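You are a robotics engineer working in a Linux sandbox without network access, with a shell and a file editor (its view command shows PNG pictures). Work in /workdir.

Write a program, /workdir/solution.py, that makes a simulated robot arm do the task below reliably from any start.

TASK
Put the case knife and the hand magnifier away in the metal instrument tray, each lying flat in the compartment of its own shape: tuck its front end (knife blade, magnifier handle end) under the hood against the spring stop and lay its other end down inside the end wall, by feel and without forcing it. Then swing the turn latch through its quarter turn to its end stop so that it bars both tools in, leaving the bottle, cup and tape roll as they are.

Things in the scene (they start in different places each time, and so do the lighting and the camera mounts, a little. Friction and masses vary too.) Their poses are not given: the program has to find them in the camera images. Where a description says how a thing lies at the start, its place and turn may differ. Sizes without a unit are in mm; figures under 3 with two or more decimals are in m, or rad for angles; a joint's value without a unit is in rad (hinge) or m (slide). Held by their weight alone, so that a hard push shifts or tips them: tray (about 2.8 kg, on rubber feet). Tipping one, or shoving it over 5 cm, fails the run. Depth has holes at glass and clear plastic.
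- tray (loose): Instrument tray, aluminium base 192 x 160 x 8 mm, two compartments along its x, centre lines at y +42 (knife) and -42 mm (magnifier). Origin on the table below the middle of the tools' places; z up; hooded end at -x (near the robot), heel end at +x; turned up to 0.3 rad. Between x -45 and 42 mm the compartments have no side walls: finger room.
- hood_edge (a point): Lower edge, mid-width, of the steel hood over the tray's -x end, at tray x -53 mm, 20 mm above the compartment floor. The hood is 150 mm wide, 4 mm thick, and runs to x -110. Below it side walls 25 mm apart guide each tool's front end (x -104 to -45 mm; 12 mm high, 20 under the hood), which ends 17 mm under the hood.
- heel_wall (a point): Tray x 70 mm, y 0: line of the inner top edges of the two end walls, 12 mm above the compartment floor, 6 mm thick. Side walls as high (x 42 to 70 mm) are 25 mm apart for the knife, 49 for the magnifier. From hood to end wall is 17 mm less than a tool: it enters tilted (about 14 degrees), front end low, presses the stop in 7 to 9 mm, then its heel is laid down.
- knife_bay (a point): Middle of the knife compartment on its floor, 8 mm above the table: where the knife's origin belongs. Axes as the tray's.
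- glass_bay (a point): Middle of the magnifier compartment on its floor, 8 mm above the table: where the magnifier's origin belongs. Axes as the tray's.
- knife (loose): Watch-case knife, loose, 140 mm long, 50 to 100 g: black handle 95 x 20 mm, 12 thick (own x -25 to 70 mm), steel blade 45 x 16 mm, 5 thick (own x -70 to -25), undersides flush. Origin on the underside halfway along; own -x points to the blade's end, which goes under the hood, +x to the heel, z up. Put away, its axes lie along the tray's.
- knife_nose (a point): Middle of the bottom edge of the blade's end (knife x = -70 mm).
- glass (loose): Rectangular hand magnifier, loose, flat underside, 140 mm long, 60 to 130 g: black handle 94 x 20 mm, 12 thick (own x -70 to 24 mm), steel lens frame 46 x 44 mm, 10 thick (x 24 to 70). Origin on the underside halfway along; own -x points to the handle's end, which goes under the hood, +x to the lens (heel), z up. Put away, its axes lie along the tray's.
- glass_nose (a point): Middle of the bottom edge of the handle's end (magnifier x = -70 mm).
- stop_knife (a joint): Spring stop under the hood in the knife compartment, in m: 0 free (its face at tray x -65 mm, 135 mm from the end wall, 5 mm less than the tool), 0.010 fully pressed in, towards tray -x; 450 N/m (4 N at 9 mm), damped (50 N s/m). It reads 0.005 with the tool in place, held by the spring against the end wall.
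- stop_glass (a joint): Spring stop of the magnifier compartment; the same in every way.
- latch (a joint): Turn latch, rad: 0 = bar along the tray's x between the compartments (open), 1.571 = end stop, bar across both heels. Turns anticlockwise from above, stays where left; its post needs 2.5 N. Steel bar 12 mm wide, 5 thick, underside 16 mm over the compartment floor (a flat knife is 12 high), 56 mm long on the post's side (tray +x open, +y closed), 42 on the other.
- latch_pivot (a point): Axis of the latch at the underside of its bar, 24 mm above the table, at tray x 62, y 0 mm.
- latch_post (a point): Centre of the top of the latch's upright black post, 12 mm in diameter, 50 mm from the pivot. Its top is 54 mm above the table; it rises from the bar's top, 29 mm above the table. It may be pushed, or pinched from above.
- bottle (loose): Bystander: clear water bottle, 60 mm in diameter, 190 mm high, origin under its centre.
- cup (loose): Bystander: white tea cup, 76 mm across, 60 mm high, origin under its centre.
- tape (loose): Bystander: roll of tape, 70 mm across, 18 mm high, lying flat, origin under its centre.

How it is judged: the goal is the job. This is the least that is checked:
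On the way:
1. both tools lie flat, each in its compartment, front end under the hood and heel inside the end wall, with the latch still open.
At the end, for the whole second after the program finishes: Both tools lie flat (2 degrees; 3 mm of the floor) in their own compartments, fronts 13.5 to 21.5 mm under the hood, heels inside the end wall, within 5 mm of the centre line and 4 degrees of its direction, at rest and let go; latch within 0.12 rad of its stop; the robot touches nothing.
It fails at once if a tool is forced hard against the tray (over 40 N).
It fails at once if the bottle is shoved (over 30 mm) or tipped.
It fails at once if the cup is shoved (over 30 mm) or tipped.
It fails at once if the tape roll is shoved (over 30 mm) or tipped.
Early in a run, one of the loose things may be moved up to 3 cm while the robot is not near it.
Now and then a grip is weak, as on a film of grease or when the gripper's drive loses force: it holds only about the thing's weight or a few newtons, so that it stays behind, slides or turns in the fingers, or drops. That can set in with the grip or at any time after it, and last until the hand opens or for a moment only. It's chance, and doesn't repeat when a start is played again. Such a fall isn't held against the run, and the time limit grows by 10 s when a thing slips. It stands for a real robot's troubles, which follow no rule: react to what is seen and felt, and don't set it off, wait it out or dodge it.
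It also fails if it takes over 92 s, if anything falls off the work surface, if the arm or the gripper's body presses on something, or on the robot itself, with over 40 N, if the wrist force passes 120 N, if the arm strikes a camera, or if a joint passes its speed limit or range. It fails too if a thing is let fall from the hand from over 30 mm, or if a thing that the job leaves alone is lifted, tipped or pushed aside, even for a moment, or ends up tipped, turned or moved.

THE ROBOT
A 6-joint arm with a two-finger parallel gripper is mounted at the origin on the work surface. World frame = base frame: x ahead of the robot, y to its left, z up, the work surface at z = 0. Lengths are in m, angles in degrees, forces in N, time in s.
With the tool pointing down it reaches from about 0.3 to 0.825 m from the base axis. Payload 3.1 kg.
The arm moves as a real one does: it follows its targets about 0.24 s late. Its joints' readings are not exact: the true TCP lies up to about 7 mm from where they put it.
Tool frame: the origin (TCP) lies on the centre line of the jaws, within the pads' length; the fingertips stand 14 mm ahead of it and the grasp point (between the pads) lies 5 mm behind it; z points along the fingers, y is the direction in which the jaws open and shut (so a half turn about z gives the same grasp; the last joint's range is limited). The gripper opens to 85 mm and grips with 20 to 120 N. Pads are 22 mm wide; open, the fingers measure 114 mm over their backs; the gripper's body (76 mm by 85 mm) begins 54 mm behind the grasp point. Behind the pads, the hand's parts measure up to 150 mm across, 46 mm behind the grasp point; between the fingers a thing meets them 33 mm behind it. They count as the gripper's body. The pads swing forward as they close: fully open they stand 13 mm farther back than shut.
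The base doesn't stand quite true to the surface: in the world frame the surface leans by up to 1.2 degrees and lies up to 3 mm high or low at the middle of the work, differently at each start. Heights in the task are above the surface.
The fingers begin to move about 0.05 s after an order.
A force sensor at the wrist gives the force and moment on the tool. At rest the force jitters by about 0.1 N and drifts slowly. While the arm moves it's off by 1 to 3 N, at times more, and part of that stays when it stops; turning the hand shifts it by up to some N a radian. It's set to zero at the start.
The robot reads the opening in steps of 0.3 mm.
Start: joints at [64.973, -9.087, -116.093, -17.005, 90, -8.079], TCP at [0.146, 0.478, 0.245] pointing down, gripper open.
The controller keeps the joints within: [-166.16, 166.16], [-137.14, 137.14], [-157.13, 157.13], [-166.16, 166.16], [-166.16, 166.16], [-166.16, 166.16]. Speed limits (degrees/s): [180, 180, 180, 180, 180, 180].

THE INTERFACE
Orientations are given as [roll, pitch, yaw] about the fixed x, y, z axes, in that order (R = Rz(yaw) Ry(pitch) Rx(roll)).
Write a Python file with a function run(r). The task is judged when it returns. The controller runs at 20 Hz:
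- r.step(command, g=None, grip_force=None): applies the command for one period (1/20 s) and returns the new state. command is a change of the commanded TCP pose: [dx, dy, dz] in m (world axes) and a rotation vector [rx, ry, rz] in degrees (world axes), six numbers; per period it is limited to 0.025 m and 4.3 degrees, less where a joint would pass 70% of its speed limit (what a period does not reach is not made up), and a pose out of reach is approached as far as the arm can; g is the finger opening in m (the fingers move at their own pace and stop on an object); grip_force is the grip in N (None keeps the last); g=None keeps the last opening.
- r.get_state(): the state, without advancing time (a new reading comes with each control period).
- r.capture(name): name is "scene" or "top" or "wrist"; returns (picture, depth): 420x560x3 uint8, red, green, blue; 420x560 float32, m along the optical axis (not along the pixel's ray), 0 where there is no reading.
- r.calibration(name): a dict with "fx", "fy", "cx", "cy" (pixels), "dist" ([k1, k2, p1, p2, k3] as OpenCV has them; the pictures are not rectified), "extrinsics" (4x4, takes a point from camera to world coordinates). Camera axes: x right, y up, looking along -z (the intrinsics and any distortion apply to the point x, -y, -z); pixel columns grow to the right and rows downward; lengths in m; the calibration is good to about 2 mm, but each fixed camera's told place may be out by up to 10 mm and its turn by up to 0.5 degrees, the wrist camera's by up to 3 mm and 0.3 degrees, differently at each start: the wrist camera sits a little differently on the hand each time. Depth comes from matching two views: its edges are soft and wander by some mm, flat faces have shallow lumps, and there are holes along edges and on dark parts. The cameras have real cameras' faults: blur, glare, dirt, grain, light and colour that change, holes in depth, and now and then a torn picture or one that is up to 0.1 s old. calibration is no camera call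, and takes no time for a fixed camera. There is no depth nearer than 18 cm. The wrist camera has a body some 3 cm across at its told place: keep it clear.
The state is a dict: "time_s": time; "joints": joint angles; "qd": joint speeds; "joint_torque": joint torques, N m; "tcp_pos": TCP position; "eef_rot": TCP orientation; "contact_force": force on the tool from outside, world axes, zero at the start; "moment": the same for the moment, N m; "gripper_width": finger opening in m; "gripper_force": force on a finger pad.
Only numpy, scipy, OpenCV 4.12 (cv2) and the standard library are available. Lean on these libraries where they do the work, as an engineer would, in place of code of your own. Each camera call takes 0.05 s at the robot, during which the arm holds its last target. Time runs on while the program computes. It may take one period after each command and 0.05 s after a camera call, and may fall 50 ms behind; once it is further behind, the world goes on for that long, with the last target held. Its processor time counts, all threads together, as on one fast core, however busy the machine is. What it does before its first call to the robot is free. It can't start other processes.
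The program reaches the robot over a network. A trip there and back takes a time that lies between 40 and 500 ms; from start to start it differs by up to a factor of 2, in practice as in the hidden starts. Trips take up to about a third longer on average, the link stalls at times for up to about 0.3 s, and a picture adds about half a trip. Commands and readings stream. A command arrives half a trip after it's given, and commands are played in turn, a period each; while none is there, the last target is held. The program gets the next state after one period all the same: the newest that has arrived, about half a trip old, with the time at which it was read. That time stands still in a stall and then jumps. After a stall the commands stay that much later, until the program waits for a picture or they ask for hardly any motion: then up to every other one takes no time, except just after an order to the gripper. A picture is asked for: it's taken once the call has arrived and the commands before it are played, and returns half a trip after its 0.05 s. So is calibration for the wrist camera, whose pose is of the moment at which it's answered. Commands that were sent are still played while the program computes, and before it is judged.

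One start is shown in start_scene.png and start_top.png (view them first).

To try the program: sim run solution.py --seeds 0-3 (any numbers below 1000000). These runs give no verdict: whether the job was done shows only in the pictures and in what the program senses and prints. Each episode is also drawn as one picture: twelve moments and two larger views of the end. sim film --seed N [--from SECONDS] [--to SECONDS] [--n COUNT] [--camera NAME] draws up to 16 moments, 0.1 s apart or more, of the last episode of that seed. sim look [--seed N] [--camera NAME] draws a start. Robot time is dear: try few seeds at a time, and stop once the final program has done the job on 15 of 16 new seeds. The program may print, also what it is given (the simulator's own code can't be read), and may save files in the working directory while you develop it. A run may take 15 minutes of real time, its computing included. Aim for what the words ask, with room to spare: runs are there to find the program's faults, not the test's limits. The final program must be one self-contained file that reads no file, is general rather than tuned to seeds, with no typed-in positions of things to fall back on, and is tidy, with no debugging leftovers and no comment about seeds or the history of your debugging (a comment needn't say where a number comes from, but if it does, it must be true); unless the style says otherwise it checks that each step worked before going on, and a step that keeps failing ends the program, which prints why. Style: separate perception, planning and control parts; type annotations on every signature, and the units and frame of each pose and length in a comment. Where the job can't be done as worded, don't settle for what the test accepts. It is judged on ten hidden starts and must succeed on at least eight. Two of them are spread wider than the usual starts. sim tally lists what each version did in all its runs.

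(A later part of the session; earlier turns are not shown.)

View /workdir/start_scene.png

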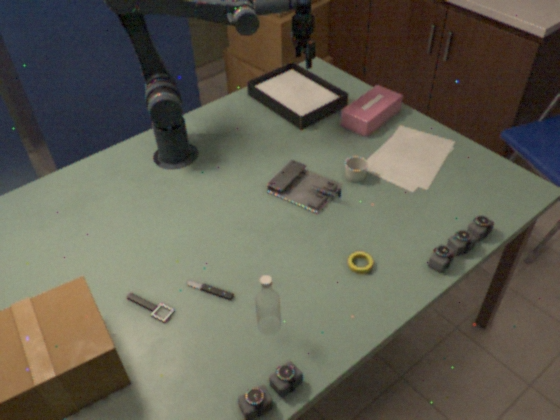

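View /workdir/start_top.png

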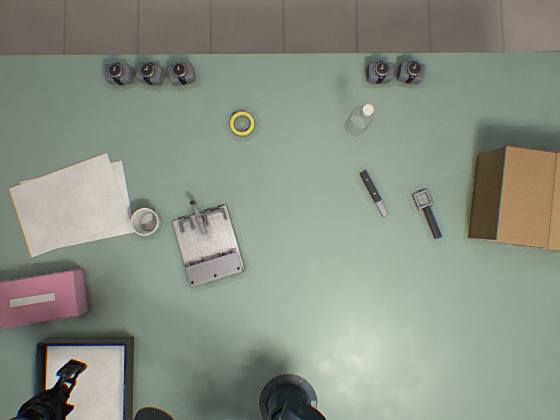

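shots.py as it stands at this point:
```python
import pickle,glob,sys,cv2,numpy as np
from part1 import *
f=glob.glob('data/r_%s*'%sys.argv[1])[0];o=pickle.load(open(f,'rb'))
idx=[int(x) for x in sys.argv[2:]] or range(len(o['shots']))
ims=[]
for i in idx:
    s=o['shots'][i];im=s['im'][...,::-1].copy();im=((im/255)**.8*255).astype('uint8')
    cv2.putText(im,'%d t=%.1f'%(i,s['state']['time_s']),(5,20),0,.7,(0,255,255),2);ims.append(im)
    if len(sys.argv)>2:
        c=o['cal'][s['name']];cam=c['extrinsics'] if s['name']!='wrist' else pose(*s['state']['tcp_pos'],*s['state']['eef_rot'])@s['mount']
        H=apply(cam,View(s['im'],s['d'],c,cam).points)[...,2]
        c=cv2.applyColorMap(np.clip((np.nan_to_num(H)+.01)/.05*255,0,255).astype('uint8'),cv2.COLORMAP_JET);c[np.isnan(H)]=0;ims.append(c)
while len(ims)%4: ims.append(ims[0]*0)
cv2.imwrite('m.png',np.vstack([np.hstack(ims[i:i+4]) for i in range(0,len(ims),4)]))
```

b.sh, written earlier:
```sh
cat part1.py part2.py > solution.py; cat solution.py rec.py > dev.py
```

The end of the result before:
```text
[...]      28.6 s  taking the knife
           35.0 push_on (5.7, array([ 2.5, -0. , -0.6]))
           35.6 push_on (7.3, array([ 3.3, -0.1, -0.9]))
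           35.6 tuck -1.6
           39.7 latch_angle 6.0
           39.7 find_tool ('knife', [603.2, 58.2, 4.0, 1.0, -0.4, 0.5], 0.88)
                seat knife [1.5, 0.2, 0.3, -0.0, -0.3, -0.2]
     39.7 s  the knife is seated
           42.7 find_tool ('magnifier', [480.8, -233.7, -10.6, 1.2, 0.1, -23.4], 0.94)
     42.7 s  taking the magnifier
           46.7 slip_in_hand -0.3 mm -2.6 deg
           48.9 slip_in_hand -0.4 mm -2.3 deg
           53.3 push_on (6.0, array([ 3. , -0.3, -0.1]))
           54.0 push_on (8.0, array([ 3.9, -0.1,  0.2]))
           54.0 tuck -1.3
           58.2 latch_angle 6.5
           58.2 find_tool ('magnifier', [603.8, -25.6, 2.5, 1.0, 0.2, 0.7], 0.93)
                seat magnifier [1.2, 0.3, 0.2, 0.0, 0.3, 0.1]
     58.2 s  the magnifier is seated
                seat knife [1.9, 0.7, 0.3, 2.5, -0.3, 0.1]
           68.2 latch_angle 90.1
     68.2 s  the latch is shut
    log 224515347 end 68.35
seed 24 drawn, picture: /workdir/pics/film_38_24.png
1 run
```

```bash
cd /workdir; python3 shots.py 224139440 4 5; sim film --seed 20 --from 11.7 --to 13.2 --n 12 --camera wrist
```

View /workdir/m.png

```text
picture: /workdir/pics/part_0_20.png
```

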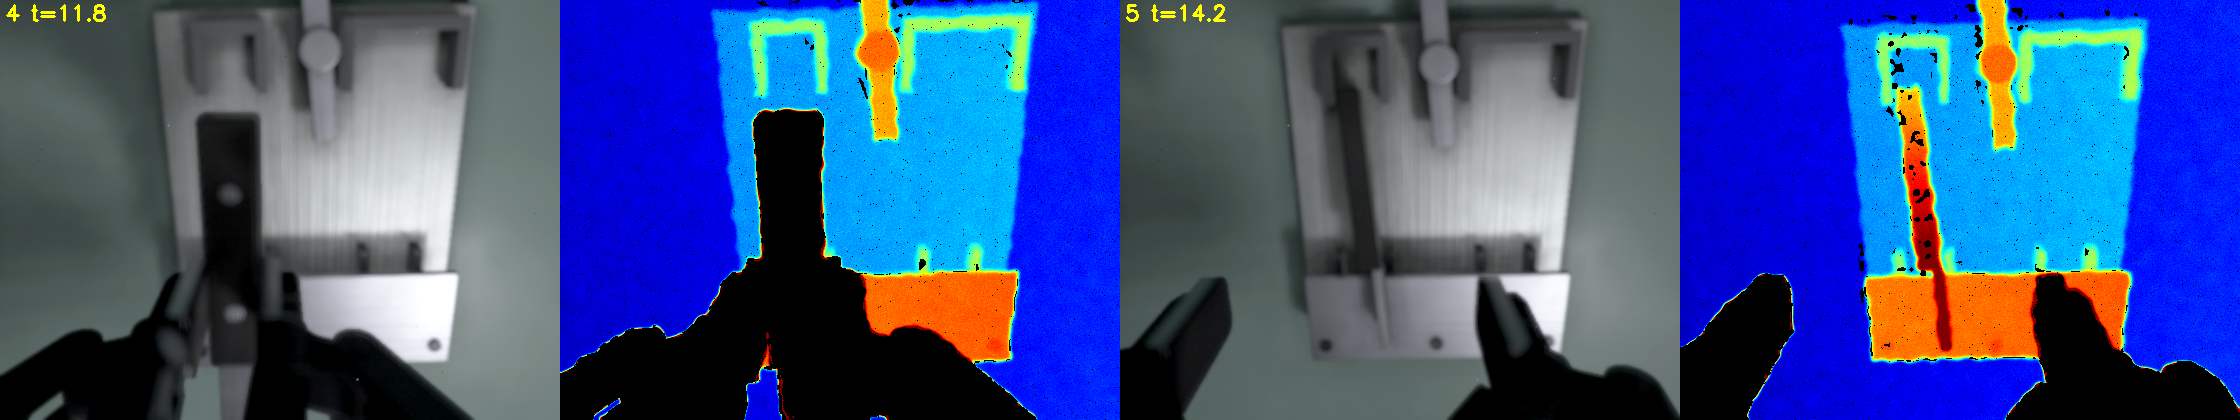

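```bash
cd /workdir; cat > w4.py <<'E'
exec(open('part1.py').read()+open('part2.py').read())
import pickle,glob,time
def hand(s): return pose(*s['tcp_pos'],*s['eef_rot'])
for f in sorted(glob.glob('data/r_*'))[3:]:
    o=pickle.load(open(f,'rb'));S=o['shots'];L=[]
    for i,s in enumerate(S):
        if s['name']!='wrist' or s['state']['gripper_width']<.08 or s['state']['time_s']<2: continue
        v=View(s['im'],s['d'],o['cal']['wrist'],hand(s['state'])@s['mount']);F=find_table(v,np.eye(4),CLOSE_BANDS);x,y,z=s['state']['tcp_pos']
        if z>.2: continue
        for tool in (KNIFE,MAGNIFIER):
            G=find_tool(v,F,tool,grown((x,x,y,y),.1),[])
            if G is not None: G,sc=fit_tool(v,tool,G);L.append('%d%s%s%.1f'%(i,tool.name[0],'_' if (inv(F)@G)[2,3]<.003 else '^',angles(inv(F)@G)[0]))
    print(f[7:16],*L)
E
OMP_NUM_THREADS=1 python3 w4.py | tail -14; sed -i 's/SQUARE_OPENING = 0.0193/SQUARE_OPENING = 0.0190/' part2.py; sh b.sh; cat part2.py
```

```text
222496588 2k_1.2 5k^2.7 6m_-1.2 9k^0.3 9m^-0.9 10k^0.6
222497066 2k_-0.5 2m_3.8 5k^1.0 6m_-0.8 9k^-0.9 9m^0.7 10k^-2.1
222507403 2k_0.3 5k^-0.2 6m_-0.4 9k^-1.0 9m^1.2 10k^-2.3
222509521 2k_-0.7 5k^1.5 6m_-0.5 9k^-1.7 9m^3.3 10k^-2.8
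222615592 2k_-1.1 5k^-0.0 6m_1.6 9k^-1.4 9m^-0.6 10k^-1.5
222615709 2k_-1.5 5k^-0.9 6m_2.1 9k^-2.1 9m^2.1 10k^-3.6
222842113 2k_3.4 5k^32.8 8k^28.9 9k^27.2 10k^25.4 11k^22.0
223085248 2k_1.9 5k_2.9 8k^-1.8 9k^1.3 10m_-0.0 13m_0.6 16k^1.6 16m^-0.1 17k^-0.2 17m^0.5 18k^0.1 18m^-0.1 21k^-0.4 21m^1.9 22k^0.8
223368266 2k_1.4 8m_-1.5
223616524 2k_-0.3 2m_2.6 5k^-0.8 9k^0.6 12k^-0.0 13m_-1.7 15k_5.3 15m_0.3 18k^-1.0 18m^0.5 21k^0.8 21m^0.2 22k^-1.1 22m^0.9
223679715 2k_-0.9
224139440 2k_0.1
224319489 2k_0.9 5k^0.5 8k^0.1 9m_-2.6 12k^-1.7 12m^-0.4 15k^0.4 15m^0.8 16k^-1.7
224515347 2k_3.4 5k^-0.7 6k^-1.3 7k^0.6 8m_1.4 11k^1.5 11m^1.1 12k^-0.9


# ======================================================================================
# Planning
# ======================================================================================

PERIOD = 0.05
DOWN = pose(roll=180)   # a hand pointing down, in the frame of the thing below it
GRIP_HEIGHT = 0.017     # TCP above the tool's underside: fingertips 3 mm above it
LOOK_HEIGHT = 0.120     # TCP above the table for a close view
SURVEY_HEIGHT = 0.260   # TCP above the table for a wide view
CARRY_HEIGHT = 0.080    # tool's underside above the table: over the post, tray within depth range
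TILT = 8.0              # heel up, degrees: passes over the end wall and under the hood
FLOAT = 0.002           # nose above the floor while it slides in
HOVER_X = -0.048        # held tool, tray frame, while the tray is viewed: its heel is short of the walls
APPROACH = (-0.029, 0.026)  # nose, tray x and height above the floor, before it comes down
ENTRY_X = -0.039        # nose, tray frame: short of the guide walls
FEEL_X = -0.0685        # nose, tray frame: about half way into the spring's travel
TUCKED_X = -0.0718      # nose, tray frame: heel 2 mm inside the end wall
LATCH_OPENING = 0.030   # between the fingers that straddle the post
BOTTLE_MARGIN = 0.045   # covers the top camera's error and a bottle moved since
CLUTTER_MARGIN = 0.020  # covers the top camera's error
EASY_REACH = 0.78       # from the base axis; farther out the hand leans back to reach
LEANS = (0.0, 10.0, 20.0)  # degrees by which the hand may lean back to keep its camera clear

# Spheres around camera, bracket, body, wrist, knuckles and a held tool: x, y, z, radius (m, hand frame).
HAND_SPHERES = np.array([(0.085, 0.016, -0.128, 0.022), (0.050, 0.0, -0.120, 0.030),
                         (0.0, 0.0, -0.090, 0.055), (0.0, 0.0, -0.190, 0.050),
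                         (0.0, 0.050, -0.050, 0.028), (0.0, -0.050, -0.050, 0.028),
                         (0.045, 0.0, 0.012, 0.028), (-0.055, 0.0, 0.012, 0.025)])


@dataclass(frozen=True)
class Grasp:
    """How a tool is taken."""
    hand: Pose      # hand in the tool's frame
    x: float        # place of the pads along the tool (m)
    opening: float  # between the fingers on the way down (m)


def ramp(duration: float) -> Array:
    """Progress from 0 to 1, period by period, with a soft start and stop (duration in s)."""
    time = np.linspace(0, 1, max(2, int(np.ceil(duration / PERIOD))) + 1)[1:]
    return time * time * (3 - 2 * time)


def line(start: Pose, end: Pose, speed: float) -> list[Pose]:
    """Hand poses, one per period, on a straight line at a mean speed (m/s)."""
    change = difference(start, end)
    length = norm(change[:3])
    duration = max(length / speed, norm(change[3:]) / 48.0, np.sqrt(length * 6 / 1.5))  # 1.5 m/s^2
    return [moved(start, change * share) for share in ramp(duration)]


def keep_out(bottle: Array | None, clutter: Array) -> Array:
    """Upright cylinders to stay out of, margins included: world x, y, top, radius (n, 4; m)."""
    columns = np.c_[clutter + (0.0, 0.0, CLUTTER_MARGIN), np.full(len(clutter), CLUTTER_MARGIN)]
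    if bottle is None:
        return columns
    return np.vstack([columns, np.r_[bottle, BOTTLE_HEIGHT + CLUTTER_MARGIN, BOTTLE_RADIUS + BOTTLE_MARGIN]])


def intrusion(hands: Sequence[Pose], obstacles: Array) -> float:
    """How far (m) the hand at any of these poses reaches into the keep-out cylinders."""
    centres = np.array([apply(hand, HAND_SPHERES[:, :3]) for hand in hands])[:, :, None]
    radii = HAND_SPHERES[:, 3:]
    sideways = radii + obstacles[:, 3] - norm(centres[..., :2] - obstacles[:, :2], axis=-1)
    from_above = radii + obstacles[:, 2] - centres[..., 2]
    return float(np.max(np.minimum(sideways, from_above), initial=0.0))


def route(start: Pose, end: Pose, speed: float, obstacles: Array) -> list[Pose]:
    """A line of hand poses, bowed towards the robot as far as needed to pass the obstacles."""
    path = line(start, end, speed)
    allowed = intrusion([start, end], obstacles) + 0.005
    duration, change = len(path) * PERIOD, difference(start, end)
    middle = start[:2, 3] + change[:2] / 2
    for bow in np.arange(0.015, 0.2, 0.015):
        if intrusion(path[::2], obstacles) <= allowed:
            return path
        aside = np.r_[-middle / norm(middle) * bow, np.zeros(4)]
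        path = [moved(start, change * share + aside * np.sin(np.pi * share))
                for share in ramp(duration + 3 * bow / speed)]
    raise Failure("no way past the bottle and the clutter")


def clearest(options: Sequence[float], hands_at: Callable[[float], list[Pose]], obstacles: Array) -> float:
    """The first option whose hand poses are clear of the obstacles, or else the one most nearly so."""
    return min(options, key=lambda option: intrusion(hands_at(option), obstacles))


def grip_pose(x: float, lean: float) -> Pose:
    """Hand in the tool's frame, with the pads at x (m), leaning towards the nose (degrees)."""
    corner_drop = PAD_WIDTH / 2 * np.sin(np.radians(lean))
    return (pose(x, 0, GRIP_HEIGHT - TIP_SHUT + corner_drop, pitch=-lean)
            @ pose(z=TIP_SHUT) @ DOWN)


def plan_grasp(tool: Tool, frame: Pose, tray: Pose, scenery: Array, obstacles: Array) -> Grasp:
    """The first grasp of a tool at this pose whose fingers miss the scenery (n, 3; m, world)."""
    points = apply(inv(frame), scenery)
    points = points[inside((-0.05, 0.05, -0.04, 0.04), points[:, 0], points[:, 1]) & (points[:, 2] > 0.002)]
    across, thickness = np.abs(points[:, 1]), np.where(points[:, 2] < 0.015, 0.010, 0.016)

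    def blocked(choice: tuple[float, float]) -> int:
        x, opening = choice
        hits = (np.abs(points[:, 0] - x) < PAD_WIDTH / 2 + 0.002) \
            & (across > max(0.0135, opening / 2 - 0.002)) & (across < opening / 2 + thickness)
        return max(int(hits.sum()), 3)

    x, opening = min(((x, opening) for x in tool.grip_xs for opening in (0.040, 0.033, 0.028)), key=blocked)
    places = (frame, in_bay(tray, tool, *APPROACH, TILT))
    lean = clearest(LEANS, lambda lean: [place @ grip_pose(x, lean) for place in places], obstacles)
    return Grasp(grip_pose(x, lean), x, opening)


def look_pose(table: Pose, thing: Pose, ahead: float, height: float) -> Pose:
    """Hand pose square to the table, turned with a thing, ahead of it and at a height (m)."""
    local = inv(table) @ thing
    return table @ pose(*local[:2, 3], height, yaw=angles(local)[2]) @ pose(x=ahead) @ DOWN


def wrist_can_turn_to(thing: Pose) -> bool:
    """Whether the last joint's range lets the hand's x point along the thing's x."""
    bearing = np.degrees(np.arctan2(thing[1, 3], thing[0, 3])) - 8.0  # the wrist is set off sideways
    return bool(abs((angles(thing)[2] - bearing + 180) % 360 - 180) < 155)


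def in_bay(tray: Pose, tool: Tool, nose_x: float, rise: float, tilt: float) -> Pose:
    """Tool pose with its nose at tray x and above the floor (m), and its heel up (degrees)."""
    return tray @ pose(nose_x, tool.bay_y, FLOOR + rise, pitch=-tilt) @ pose(x=HALF_LENGTH)


def is_seated(tray: Pose, tool: Tool, frame: Pose) -> bool:
    """Whether a tool at this pose lies flat in its compartment."""
    local = inv(in_bay(tray, tool, -HALF_LENGTH, 0.0, 0.0)) @ frame
    _, pitch, yaw = np.abs(angles(local))
    return bool(np.all(np.abs(local[:3, 3]) < (0.0045, 0.004, 0.0022)) and pitch < 1.8 and yaw < 3.5)


def near_bay(tray: Pose, tool: Tool, frame: Pose) -> bool:
    """Whether a tool at this pose is roughly where it belongs."""
    offset = difference(in_bay(tray, tool, -HALF_LENGTH, 0.0, 0.0), frame)
    return bool(norm(offset[:2]) < 0.025 and abs(offset[5]) < 15.0)


def nose_in_tray(tray: Pose, frame: Pose) -> Array:
    """The nose (m, tray frame) of a tool at this pose."""
    return apply(inv(tray) @ frame, (-HALF_LENGTH, 0.0, 0.0))


def is_started(tray: Pose, tool: Tool, frame: Pose) -> bool:
    """Whether a tool at this pose lies along its compartment with its nose between the guides."""
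    x, y, z = nose_in_tray(tray, frame)
    return bool(-0.078 < x < -0.047 and abs(y - tool.bay_y) < 0.006 and z < FLOOR + 0.016
                and abs(angles(inv(tray) @ frame)[2]) < 6.0)


def way_out(tray: Pose, frame: Pose) -> list[Pose]:
    """Tool poses that draw a nose out from under the hood, heel up; none if it is not under it."""
    x, y, z = nose_in_tray(tray, frame)
    if not inside(grown(HOOD.box, 0.004), x, y) or z > HOOD.bottom:
        return []
    _, pitch, yaw = angles(inv(tray) @ frame)
    nose = tray @ pose(x, y, max(z, FLOOR + FLOAT), yaw=yaw)
    return [nose @ pose(x=back, pitch=min(pitch, -TILT)) @ pose(x=HALF_LENGTH) for back in (0.0, ENTRY_X - x)]


def latch_hand(tray: Pose, turn: float, back: float, lean: float) -> Pose:
    """Hand that straddles the post at a turn (degrees), its pushing pad back (m) from the post."""
    return (tray @ pose(x=PIVOT_X, yaw=turn)
            @ pose(POST_ARM, LATCH_OPENING / 2 - POST_RADIUS - back, OPEN_BAR.top + 0.010, pitch=-lean)
            @ pose(z=TIP_SHUT) @ DOWN)


# ======================================================================================
# Control
# ======================================================================================

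GRIP_FORCE = 40.0
SQUARE_OPENING = 0.0190  # m: the soft pads close farther than this on a handle held squarely
BUMP = 18.0  # N: a change of force that means a collision on a free move


class Setback(Exception):
    """A step that went wrong in a way that a fresh try can mend; the message says how."""


class Arm:
    """Streams hand poses to the robot and reads its sensors."""

    def __init__(self, robot: Any) -> None:
        self.robot = robot
        self.optics = robot.calibration("wrist")
        self.state = robot.get_state()
        self.target = self.hand()                                       # commanded hand pose
        self.mount = inv(self.hand()) @ np.array(self.optics["extrinsics"])  # camera in the hand frame
        self.wrenches = deque([np.zeros(6)], maxlen=5)  # latest force (N) and moment (N m), world axes
        self.stale = 0                                  # periods since a new reading came

    def hand(self) -> Pose:
        """Hand pose as the joints report it."""
        return pose(*self.state["tcp_pos"], *self.state["eef_rot"])

    def opening(self) -> float:
        """Between the fingers (m)."""
        return float(self.state["gripper_width"])

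    def wrench(self, count: int = 5) -> Array:
        """Median of the latest readings of force (N) and moment (N m), world axes."""
        return np.median(list(self.wrenches)[-count:], axis=0)

    def step(self, target: Pose, opening: float | None = None) -> None:
        """Command a hand pose, and an opening (m) if given, for one period."""
        state = self.robot.step(difference(self.target, target).tolist(), g=opening, grip_force=GRIP_FORCE)
        self.stale = 0 if state["time_s"] > self.state["time_s"] else self.stale + 1
        self.target, self.state = target, state
        if not self.stale:
            self.wrenches.append(np.r_[state["contact_force"], state["moment"]])

    def follow(self, path: Iterable[Pose], limit: float, holding: bool = False, sideways: float = 1.0) -> bool:
        """Follow hand poses. False if the force changed by limit (N): the hand then stays there.

        The level part of the force counts with the weight sideways.
        """
        rest = self.wrench()[:3]
        for target in path:
            self.step(target)
            while limit < BUMP and 2 <= self.stale < 20:  # no moving on blind near a contact
                self.step(target)
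            if holding and not self.holds():
                raise Setback("the tool left the fingers")
            if norm((self.wrench(3)[:3] - rest) * (sideways, sideways, 1.0)) > limit:
                self.yield_to_contact()
                return False
        return True

    def yield_to_contact(self) -> None:
        """Take the command back to where the hand is."""
        start, change = self.target, difference(self.target, self.hand())
        count = int(max(norm(change[:3]) / 0.015, norm(change[3:]) / 3.0)) + 1
        for i in range(count):
            self.step(moved(start, change * (i + 1) / count))

    def settle(self, speed: float = 0.003, error: float = 0.0008) -> bool:
        """Wait until the hand is slower than speed (m/s); True if it is within error (m) of its target."""
        still = 0
        for _ in range(40):
            before, time = self.hand(), self.state["time_s"]
            self.step(self.target)
            if self.stale:
                continue
            slow = norm(difference(before, self.hand())[:3]) < speed * (self.state["time_s"] - time)
            still = still + 1 if slow else 0
            if still >= 2 and norm(difference(self.target, self.hand())[:3]) < error:
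                return True
            if still >= 8:
                break
        return False

    def anchor(self) -> None:
        """Come to rest in free space; a lasting offset from the command is taken into the command."""
        if not self.settle():
            self.target = self.hand()

    def set_fingers(self, opening: float, wait: bool = True) -> None:
        """Move the fingers to an opening (m) and wait until they get there or stop on something."""
        self.step(self.target, opening)
        still = 0
        for _ in range(40 if wait else 0):
            before = self.opening()
            self.step(self.target)
            if not self.stale:
                still = still + 1 if abs(self.opening() - before) < 0.0004 else 0
            squeezing = opening < self.opening() and self.state["gripper_force"] > 10
            if abs(self.opening() - opening) < 0.0015 or still >= (2 if squeezing else 8):
                break

    def holds(self) -> bool:
        """Whether the opening is that of a handle."""
        return abs(self.opening() - HANDLE_WIDTH) < 0.005

    def wrist_view(self) -> View:
        """A picture from the wrist camera; its pose is exact when the arm is at rest."""
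< truncated lines 299-378 >
... table frame is brought up to date."""
        aside = clearest((0.0, 0.03, -0.03, 0.06, -0.06), lambda y: [pose(y=y) @ hand], self.obstacles)
        hand = pose(y=aside) @ hand
        self.rise(0.075)
        self.arm.set_fingers(FULL_OPENING, wait=False)
        self.travel(hand)
        self.arm.anchor()
        view = self.arm.wrist_view()
        self.correct_mount(view)
        self.table = find_table(view, self.table, CLOSE_BANDS)
        return view

    def around(self, thing: Pose, reach: float) -> Box:
        """The square (table frame) within reach (m) of a thing."""
        x, y, _ = apply(inv(self.table), thing[:3, 3])
        return grown((x, x, y, y), reach)

    def see_tray(self, view: View) -> bool:
        """Bring the tray's pose up to date from a wrist view; False if it is not clear in it."""
        rough, score = match_tray(view, self.table, self.around(self.tray, 0.06))
        if score < 0.5:
            return False
        tray = fit_tray(view, rough)
        self.tray = rough if tray is None else tray
        return tray is not None

    def inspect_tray(self) -> View:
        """Look at the tray and its latch with an empty hand."""
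        for aside in (0.012, 0.0, 0.024):
            view = self.look_from(look_pose(self.table, self.tray @ pose(y=aside), -0.005, LOOK_HEIGHT))
            if self.see_tray(view):
                self.latch = latch_angle(view, self.tray)
                return view
        raise Failure("the tray is not clear in the wrist camera")

    def see_tool(self, tool: Tool) -> View | None:
        """Look closely where the tool is believed to be; the view if its exact pose was found.

        Near its compartment, the tool is seen in one picture with the whole tray.
        """
        for _ in range(3):
            belief = self.tools[tool]
            with_tray = near_bay(self.tray, tool, belief)
            if with_tray:
                view = self.inspect_tray()
            else:
                aim = belief if wrist_can_turn_to(belief) else belief @ pose(yaw=180)
                view = self.look_from(look_pose(self.table, aim, 0.015, LOOK_HEIGHT))
            likely = [in_bay(self.tray, tool, -HALF_LENGTH, 0.0, 0.0)] if with_tray else []
            found = find_tool(view, self.table, tool, self.around(belief, 0.10), likely)
            if found is None:
                return None
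            self.tools[tool] = found
            ends = view.pixels(found, np.array([(-HALF_LENGTH, 0.0, 0.0), (HALF_LENGTH, 0.0, 0.0)]))
            whole = np.all(inside((25, 535, 5, 410), *ends.T))
            if with_tray if near_bay(self.tray, tool, found) else whole:
                break
        return view

    def locate(self, tool: Tool) -> View:
        """Find the tool's exact pose, searching the work area from above if need be."""
        if tool in self.tools and (view := self.see_tool(tool)):
            return view
        x0, x1, y0, y1 = WORK_AREA
        places = [self.tools[tool][:2, 3]] if tool in self.tools else []
        for x, y in places + [((x0 + x1) / 2, y) for y in np.linspace(y0, y1, 5)[1:-1]]:
            self.report(f"searching for the {tool.name}")
            self.rise(LOOK_HEIGHT)
            place = self.table @ pose(x, y)
            wide = self.look_from(look_pose(self.table, place, 0.04, SURVEY_HEIGHT))
            found = find_tool(wide, self.table, tool, self.around(place, 0.27), [])
            if found is not None:
                self.tools[tool] = found
                if view := self.see_tool(tool):
                    return view
        raise Failure(f"the {tool.name} cannot be found lying the right way up")

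    # ---- handling a tool ----

    def pick(self, tool: Tool, view: View) -> Grasp:
        """Close the fingers on the tool's handle."""
        arm, frame = self.arm, self.tools[tool]
        if not wrist_can_turn_to(frame):
            raise Failure(f"the {tool.name} is turned beyond the wrist's range")
        grasp = plan_grasp(tool, frame, self.tray, view.cloud(np.eye(4), 2), self.obstacles)
        hand = frame @ grasp.hand
        arm.set_fingers(grasp.opening, wait=False)
        self.travel(pose(z=0.040) @ hand)
        arm.follow(line(arm.target, pose(z=0.012) @ hand, 0.07), BUMP)
        arm.settle(0.02, 0.003)
        arm.follow(line(arm.target, hand, 0.02), 5.0)
        arm.settle(0.005)
        if norm(difference(hand, arm.hand())[:3]) > 0.004:
            raise Setback("the fingers met something beside the handle")
        arm.set_fingers(0.0)
        if not arm.holds():
            arm.set_fingers(grasp.opening)
            raise Setback("the fingers did not close on the handle")
        along, _, up = apply(inv(frame), arm.hand()[:3, 3]) - grasp.hand[:3, 3]
        return Grasp(pose(along, 0, up) @ grasp.hand, grasp.x + along, grasp.opening)

    def check_grip(self, tool: Tool, grasp: Grasp, home: Pose) -> View:
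        """A wrist view that shows the tool firmly as it was taken; else it is laid back at hand pose home."""
        arm = self.arm
        for _ in range(2):
            view = arm.wrist_view()
            slip = slip_in_hand(view, tool, arm.hand() @ inv(grasp.hand), grasp.x)
            firm = arm.state["gripper_force"] > GRIP_FORCE / 2
            if firm and slip is not None and abs(slip[0]) < 0.004 and abs(slip[1]) < tool.turn_noise:
                return view
        self.lay_back(grasp, home, slip[1] if slip else 0.0)
        raise Setback("the tool slipped in the fingers")

    def lay_back(self, grasp: Grasp, home: Pose, turn: float) -> None:
        """Lay a tool that has turned heel down (degrees) in the fingers back at the hand pose home.

        The hand comes down on an arc about the low end, so that the tool is drawn flat.
        """
        arm, frame = self.arm, home @ inv(grasp.hand)
        swing = np.radians(min(abs(turn) + 10, 60)) * (1 - ramp(1.6))
        arc = [frame @ pose(np.sign(turn) * HALF_LENGTH * (1 - np.cos(angle)), 0,
                            HALF_LENGTH * np.sin(angle) + 0.003) @ grasp.hand for angle in swing]
        if intrusion(arc, self.obstacles) > intrusion([home], self.obstacles) + 0.005:
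            arc = [pose(z=hand[2, 3] - home[2, 3]) @ home for hand in arc]
        self.travel(pose(z=max(0.0, arm.target[2, 3] - arc[0][2, 3])) @ arc[0], holding=True)
        arm.follow(line(arm.target, arc[0], 0.08) + arc, 15.0, holding=True)
        arm.settle(0.01, 0.002)
        arm.set_fingers(grasp.opening)

    def lift_out(self, tool: Tool, grasp: Grasp) -> Pose:
        """Raise the held tool to carrying height; returns the hand pose from which it went up."""
        arm = self.arm
        for frame in way_out(self.tray, self.tools[tool]):
            if not arm.follow(line(arm.target, frame @ grasp.hand, 0.025), 10.0, holding=True):
                raise Setback("the tool caught on the tray")
        home = arm.target
        self.rise(CARRY_HEIGHT + GRIP_HEIGHT, holding=True)
        return home

    def carry(self, tool: Tool, grasp: Grasp) -> None:
        """Take the held tool to the mouth of its compartment, checking grip and tray on the way."""
        arm = self.arm
        home = self.lift_out(tool, grasp)
        arm.settle(0.1, 0.012)
        self.check_grip(tool, grasp, home)
        for aside in (0.85, 0.6, 1.0):
            hover = self.tray @ pose(HOVER_X, aside * tool.bay_y, CARRY_HEIGHT)
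            self.travel(hover @ grasp.hand, holding=True)
            arm.anchor()
            view = self.check_grip(tool, grasp, home)
            self.table = find_table(view, self.table, CLOSE_BANDS)
            if self.see_tray(view):
                break
        else:
            self.lay_back(grasp, home, 0.0)
            raise Setback("the tray is not clear in the wrist camera")
        self.travel(in_bay(self.tray, tool, *APPROACH, TILT) @ grasp.hand, holding=True)
        self.ease(tool, grasp, ENTRY_X, FLOAT + 0.001, 0.035)

    def ease(self, tool: Tool, grasp: Grasp, nose_x: float, rise: float, speed: float) -> None:
        """Move the tilted tool's nose to tray x and a rise (m) at a speed (m/s), and come to rest."""
        hand = in_bay(self.tray, tool, nose_x, rise, TILT) @ grasp.hand
        free = self.arm.follow(line(self.arm.target, hand, speed), 7.0, holding=True)
        self.arm.settle()
        if not free:
            raise Setback("the tool caught on the tray")

    def tuck(self, tool: Tool, grasp: Grasp) -> float:
        """Slide the nose under the hood until the spring is felt to be pressed in far enough.

        Returns how far (m, tray x) the nose was felt to be from where the cameras put it.
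        """
        arm = self.arm
        corner = (tool.handle if tool.lens else tool.steel).top * np.sin(np.radians(TILT))  # leads the nose
        stop = self.tray @ pose(STOP_FREE_X, tool.bay_y, FLOOR + 0.008)
        rest = arm.wrench()
        offset, aim = 0.0, FEEL_X
        for _ in range(4):
            self.ease(tool, grasp, aim - offset, FLOAT, 0.025 if aim == FEEL_X else 0.008)
            pressed = arm.push_on(stop, rest) / STOP_RATE
            felt = STOP_FREE_X - pressed + corner
            if aim == TUCKED_X and abs(felt - TUCKED_X) < 0.0008:
                return offset
            offset = felt - nose_in_tray(self.tray, arm.hand() @ inv(grasp.hand))[0]
            aim = TUCKED_X if pressed > 0.001 else FEEL_X
            if abs(offset) > 0.010:
                break
        raise Setback("the spring stop was not felt to give as it should")

    def lay_down(self, tool: Tool, grasp: Grasp, nose_x: float) -> None:
        """Lower the heel about the nose (tray x, m) until the tool rests on something."""
        swing = [in_bay(self.tray, tool, nose_x, FLOAT, TILT * (1 - share)) @ grasp.hand
                 for share in ramp(1.2)]
        sink = [in_bay(self.tray, tool, nose_x, rise, 0.0) @ grasp.hand
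                for rise in np.arange(FLOAT, -0.001, -0.0002)]
        self.arm.follow(swing + sink, 4.0, holding=True, sideways=0.35)
        self.arm.settle(0.005, 0.002)

    def put_in(self, tool: Tool, view: View) -> None:
        """One try at taking the tool from where it lies into its compartment."""
        arm = self.arm
        started = is_started(self.tray, tool, self.tools[tool])
        first_place = self.first_places.setdefault(tool, self.tools[tool])
        grasp = self.pick(tool, view)
        try:
            if arm.opening() > SQUARE_OPENING and over_tray(self.tray, self.tools[tool], 0.03) \
                    and self.tools[tool] is not first_place:
                self.lift_out(tool, grasp)
                self.lay_back(grasp, pose(z=0.002) @ first_place @ grasp.hand, 0.0)
                raise Setback("the tool was gripped askew and is laid flat on the table")
            if started:
                self.ease(tool, grasp, nose_in_tray(self.tray, self.tools[tool])[0], FLOAT, 0.02)
                self.ease(tool, grasp, STOP_FREE_X + 0.006, FLOAT, 0.02)
            else:
                self.carry(tool, grasp)
            self.lay_down(tool, grasp, TUCKED_X - self.tuck(tool, grasp))
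        finally:
            self.tools[tool] = arm.hand() @ inv(grasp.hand)
            self.let_go(grasp)

    def let_go(self, grasp: Grasp) -> None:
        """Open the fingers, after lowering a tool that is still held above whatever is below it."""
        arm = self.arm
        height = (inv(self.table) @ arm.hand() @ inv(grasp.hand))[2, 3]
        if arm.holds() and height > FLOOR + 0.016:
            arm.follow(line(arm.target, pose(z=0.004 - height) @ arm.target, 0.015), 5.0)
        arm.set_fingers(min(grasp.opening, 0.034))

    def stow(self, tool: Tool) -> View:
        """Put the tool away, trying again after a setback; returns the view that shows it seated."""
        for tries in range(TRIES + 1):
            try:
                view = self.locate(tool)
                if is_seated(self.tray, tool, self.tools[tool]):
                    self.report(f"the {tool.name} is seated")
                    return view
                if tries < TRIES:
                    self.report(f"taking the {tool.name}")
                    self.put_in(tool, view)
            except Setback as setback:
                self.report(f"{tool.name}: {setback}")
        raise Failure(f"the {tool.name} is not seated after {TRIES} tries")

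    def stow_both(self) -> None:
        """Put both tools away, until one view shows both seated."""
        for _ in range(2):
            self.stow(KNIFE)
            view = self.stow(MAGNIFIER)
            knife, score = fit_tool(view, KNIFE, self.tools[KNIFE])
            if score > GOOD_SCORE and is_seated(self.tray, KNIFE, knife):
                return
        raise Failure("the knife does not stay seated")

    # ---- the latch ----

    def swing_latch(self, turn: float) -> None:
        """Push the post from its turn (degrees) round to the end stop with the inside of one pad."""
        arm, tray = self.arm, self.tray
        slack = LATCH_OPENING / 2 - POST_RADIUS
        far = norm(latch_hand(tray, turn, slack, 0.0)[:2, 3]) > EASY_REACH
        lean = clearest(LEANS[-1:] if far else LEANS,
                        lambda lean: [latch_hand(tray, turn, slack, lean)], self.obstacles)
        straddle = latch_hand(tray, turn, slack, lean)
        arm.set_fingers(LATCH_OPENING, wait=False)
        self.travel(pose(z=0.030) @ straddle)
        arm.settle(0.02, 0.003)
        if not arm.follow(line(arm.target, straddle, 0.035), 6.0):
            raise Setback("a finger came down on the latch")
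        near = max(turn, 85.0)
        sweep = [latch_hand(tray, turn + (near - turn) * share, slack * max(0.0, 1 - 6 * share), lean)
                 for share in ramp(0.6 + (near - turn) / 45)]
        if arm.follow(sweep, 12.0):
            arm.settle(0.006, 0.002)
            arm.follow([latch_hand(tray, angle, 0.0, lean) for angle in np.arange(near, 91.3, 0.35)], 5.5)
            arm.settle(0.006, 0.002)
        arm.follow(line(arm.target, arm.target @ pose(y=0.005), 0.03), BUMP)

    def shut_latch(self) -> None:
        """Turn the latch until it is seen at its end stop."""
        for tries in range(TRIES + 1):
            if self.latch is not None and self.latch > 86.5:
                self.report("the latch is shut")
                return
            if tries < TRIES:
                try:
                    if self.latch is not None:
                        self.swing_latch(self.latch)
                except Setback as setback:
                    self.report(f"latch: {setback}")
                self.rise(POST_TOP + 0.035)
                self.inspect_tray()
        raise Failure(f"the latch is not shut after {TRIES} tries")


def run(r: Any) -> None:
    """Do the task with the robot r."""
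    try:
        job = Job(Arm(r))
        job.stow_both()
        job.shut_latch()
    except (Failure, Setback) as reason:
        print(f"stopped: {reason}")
```

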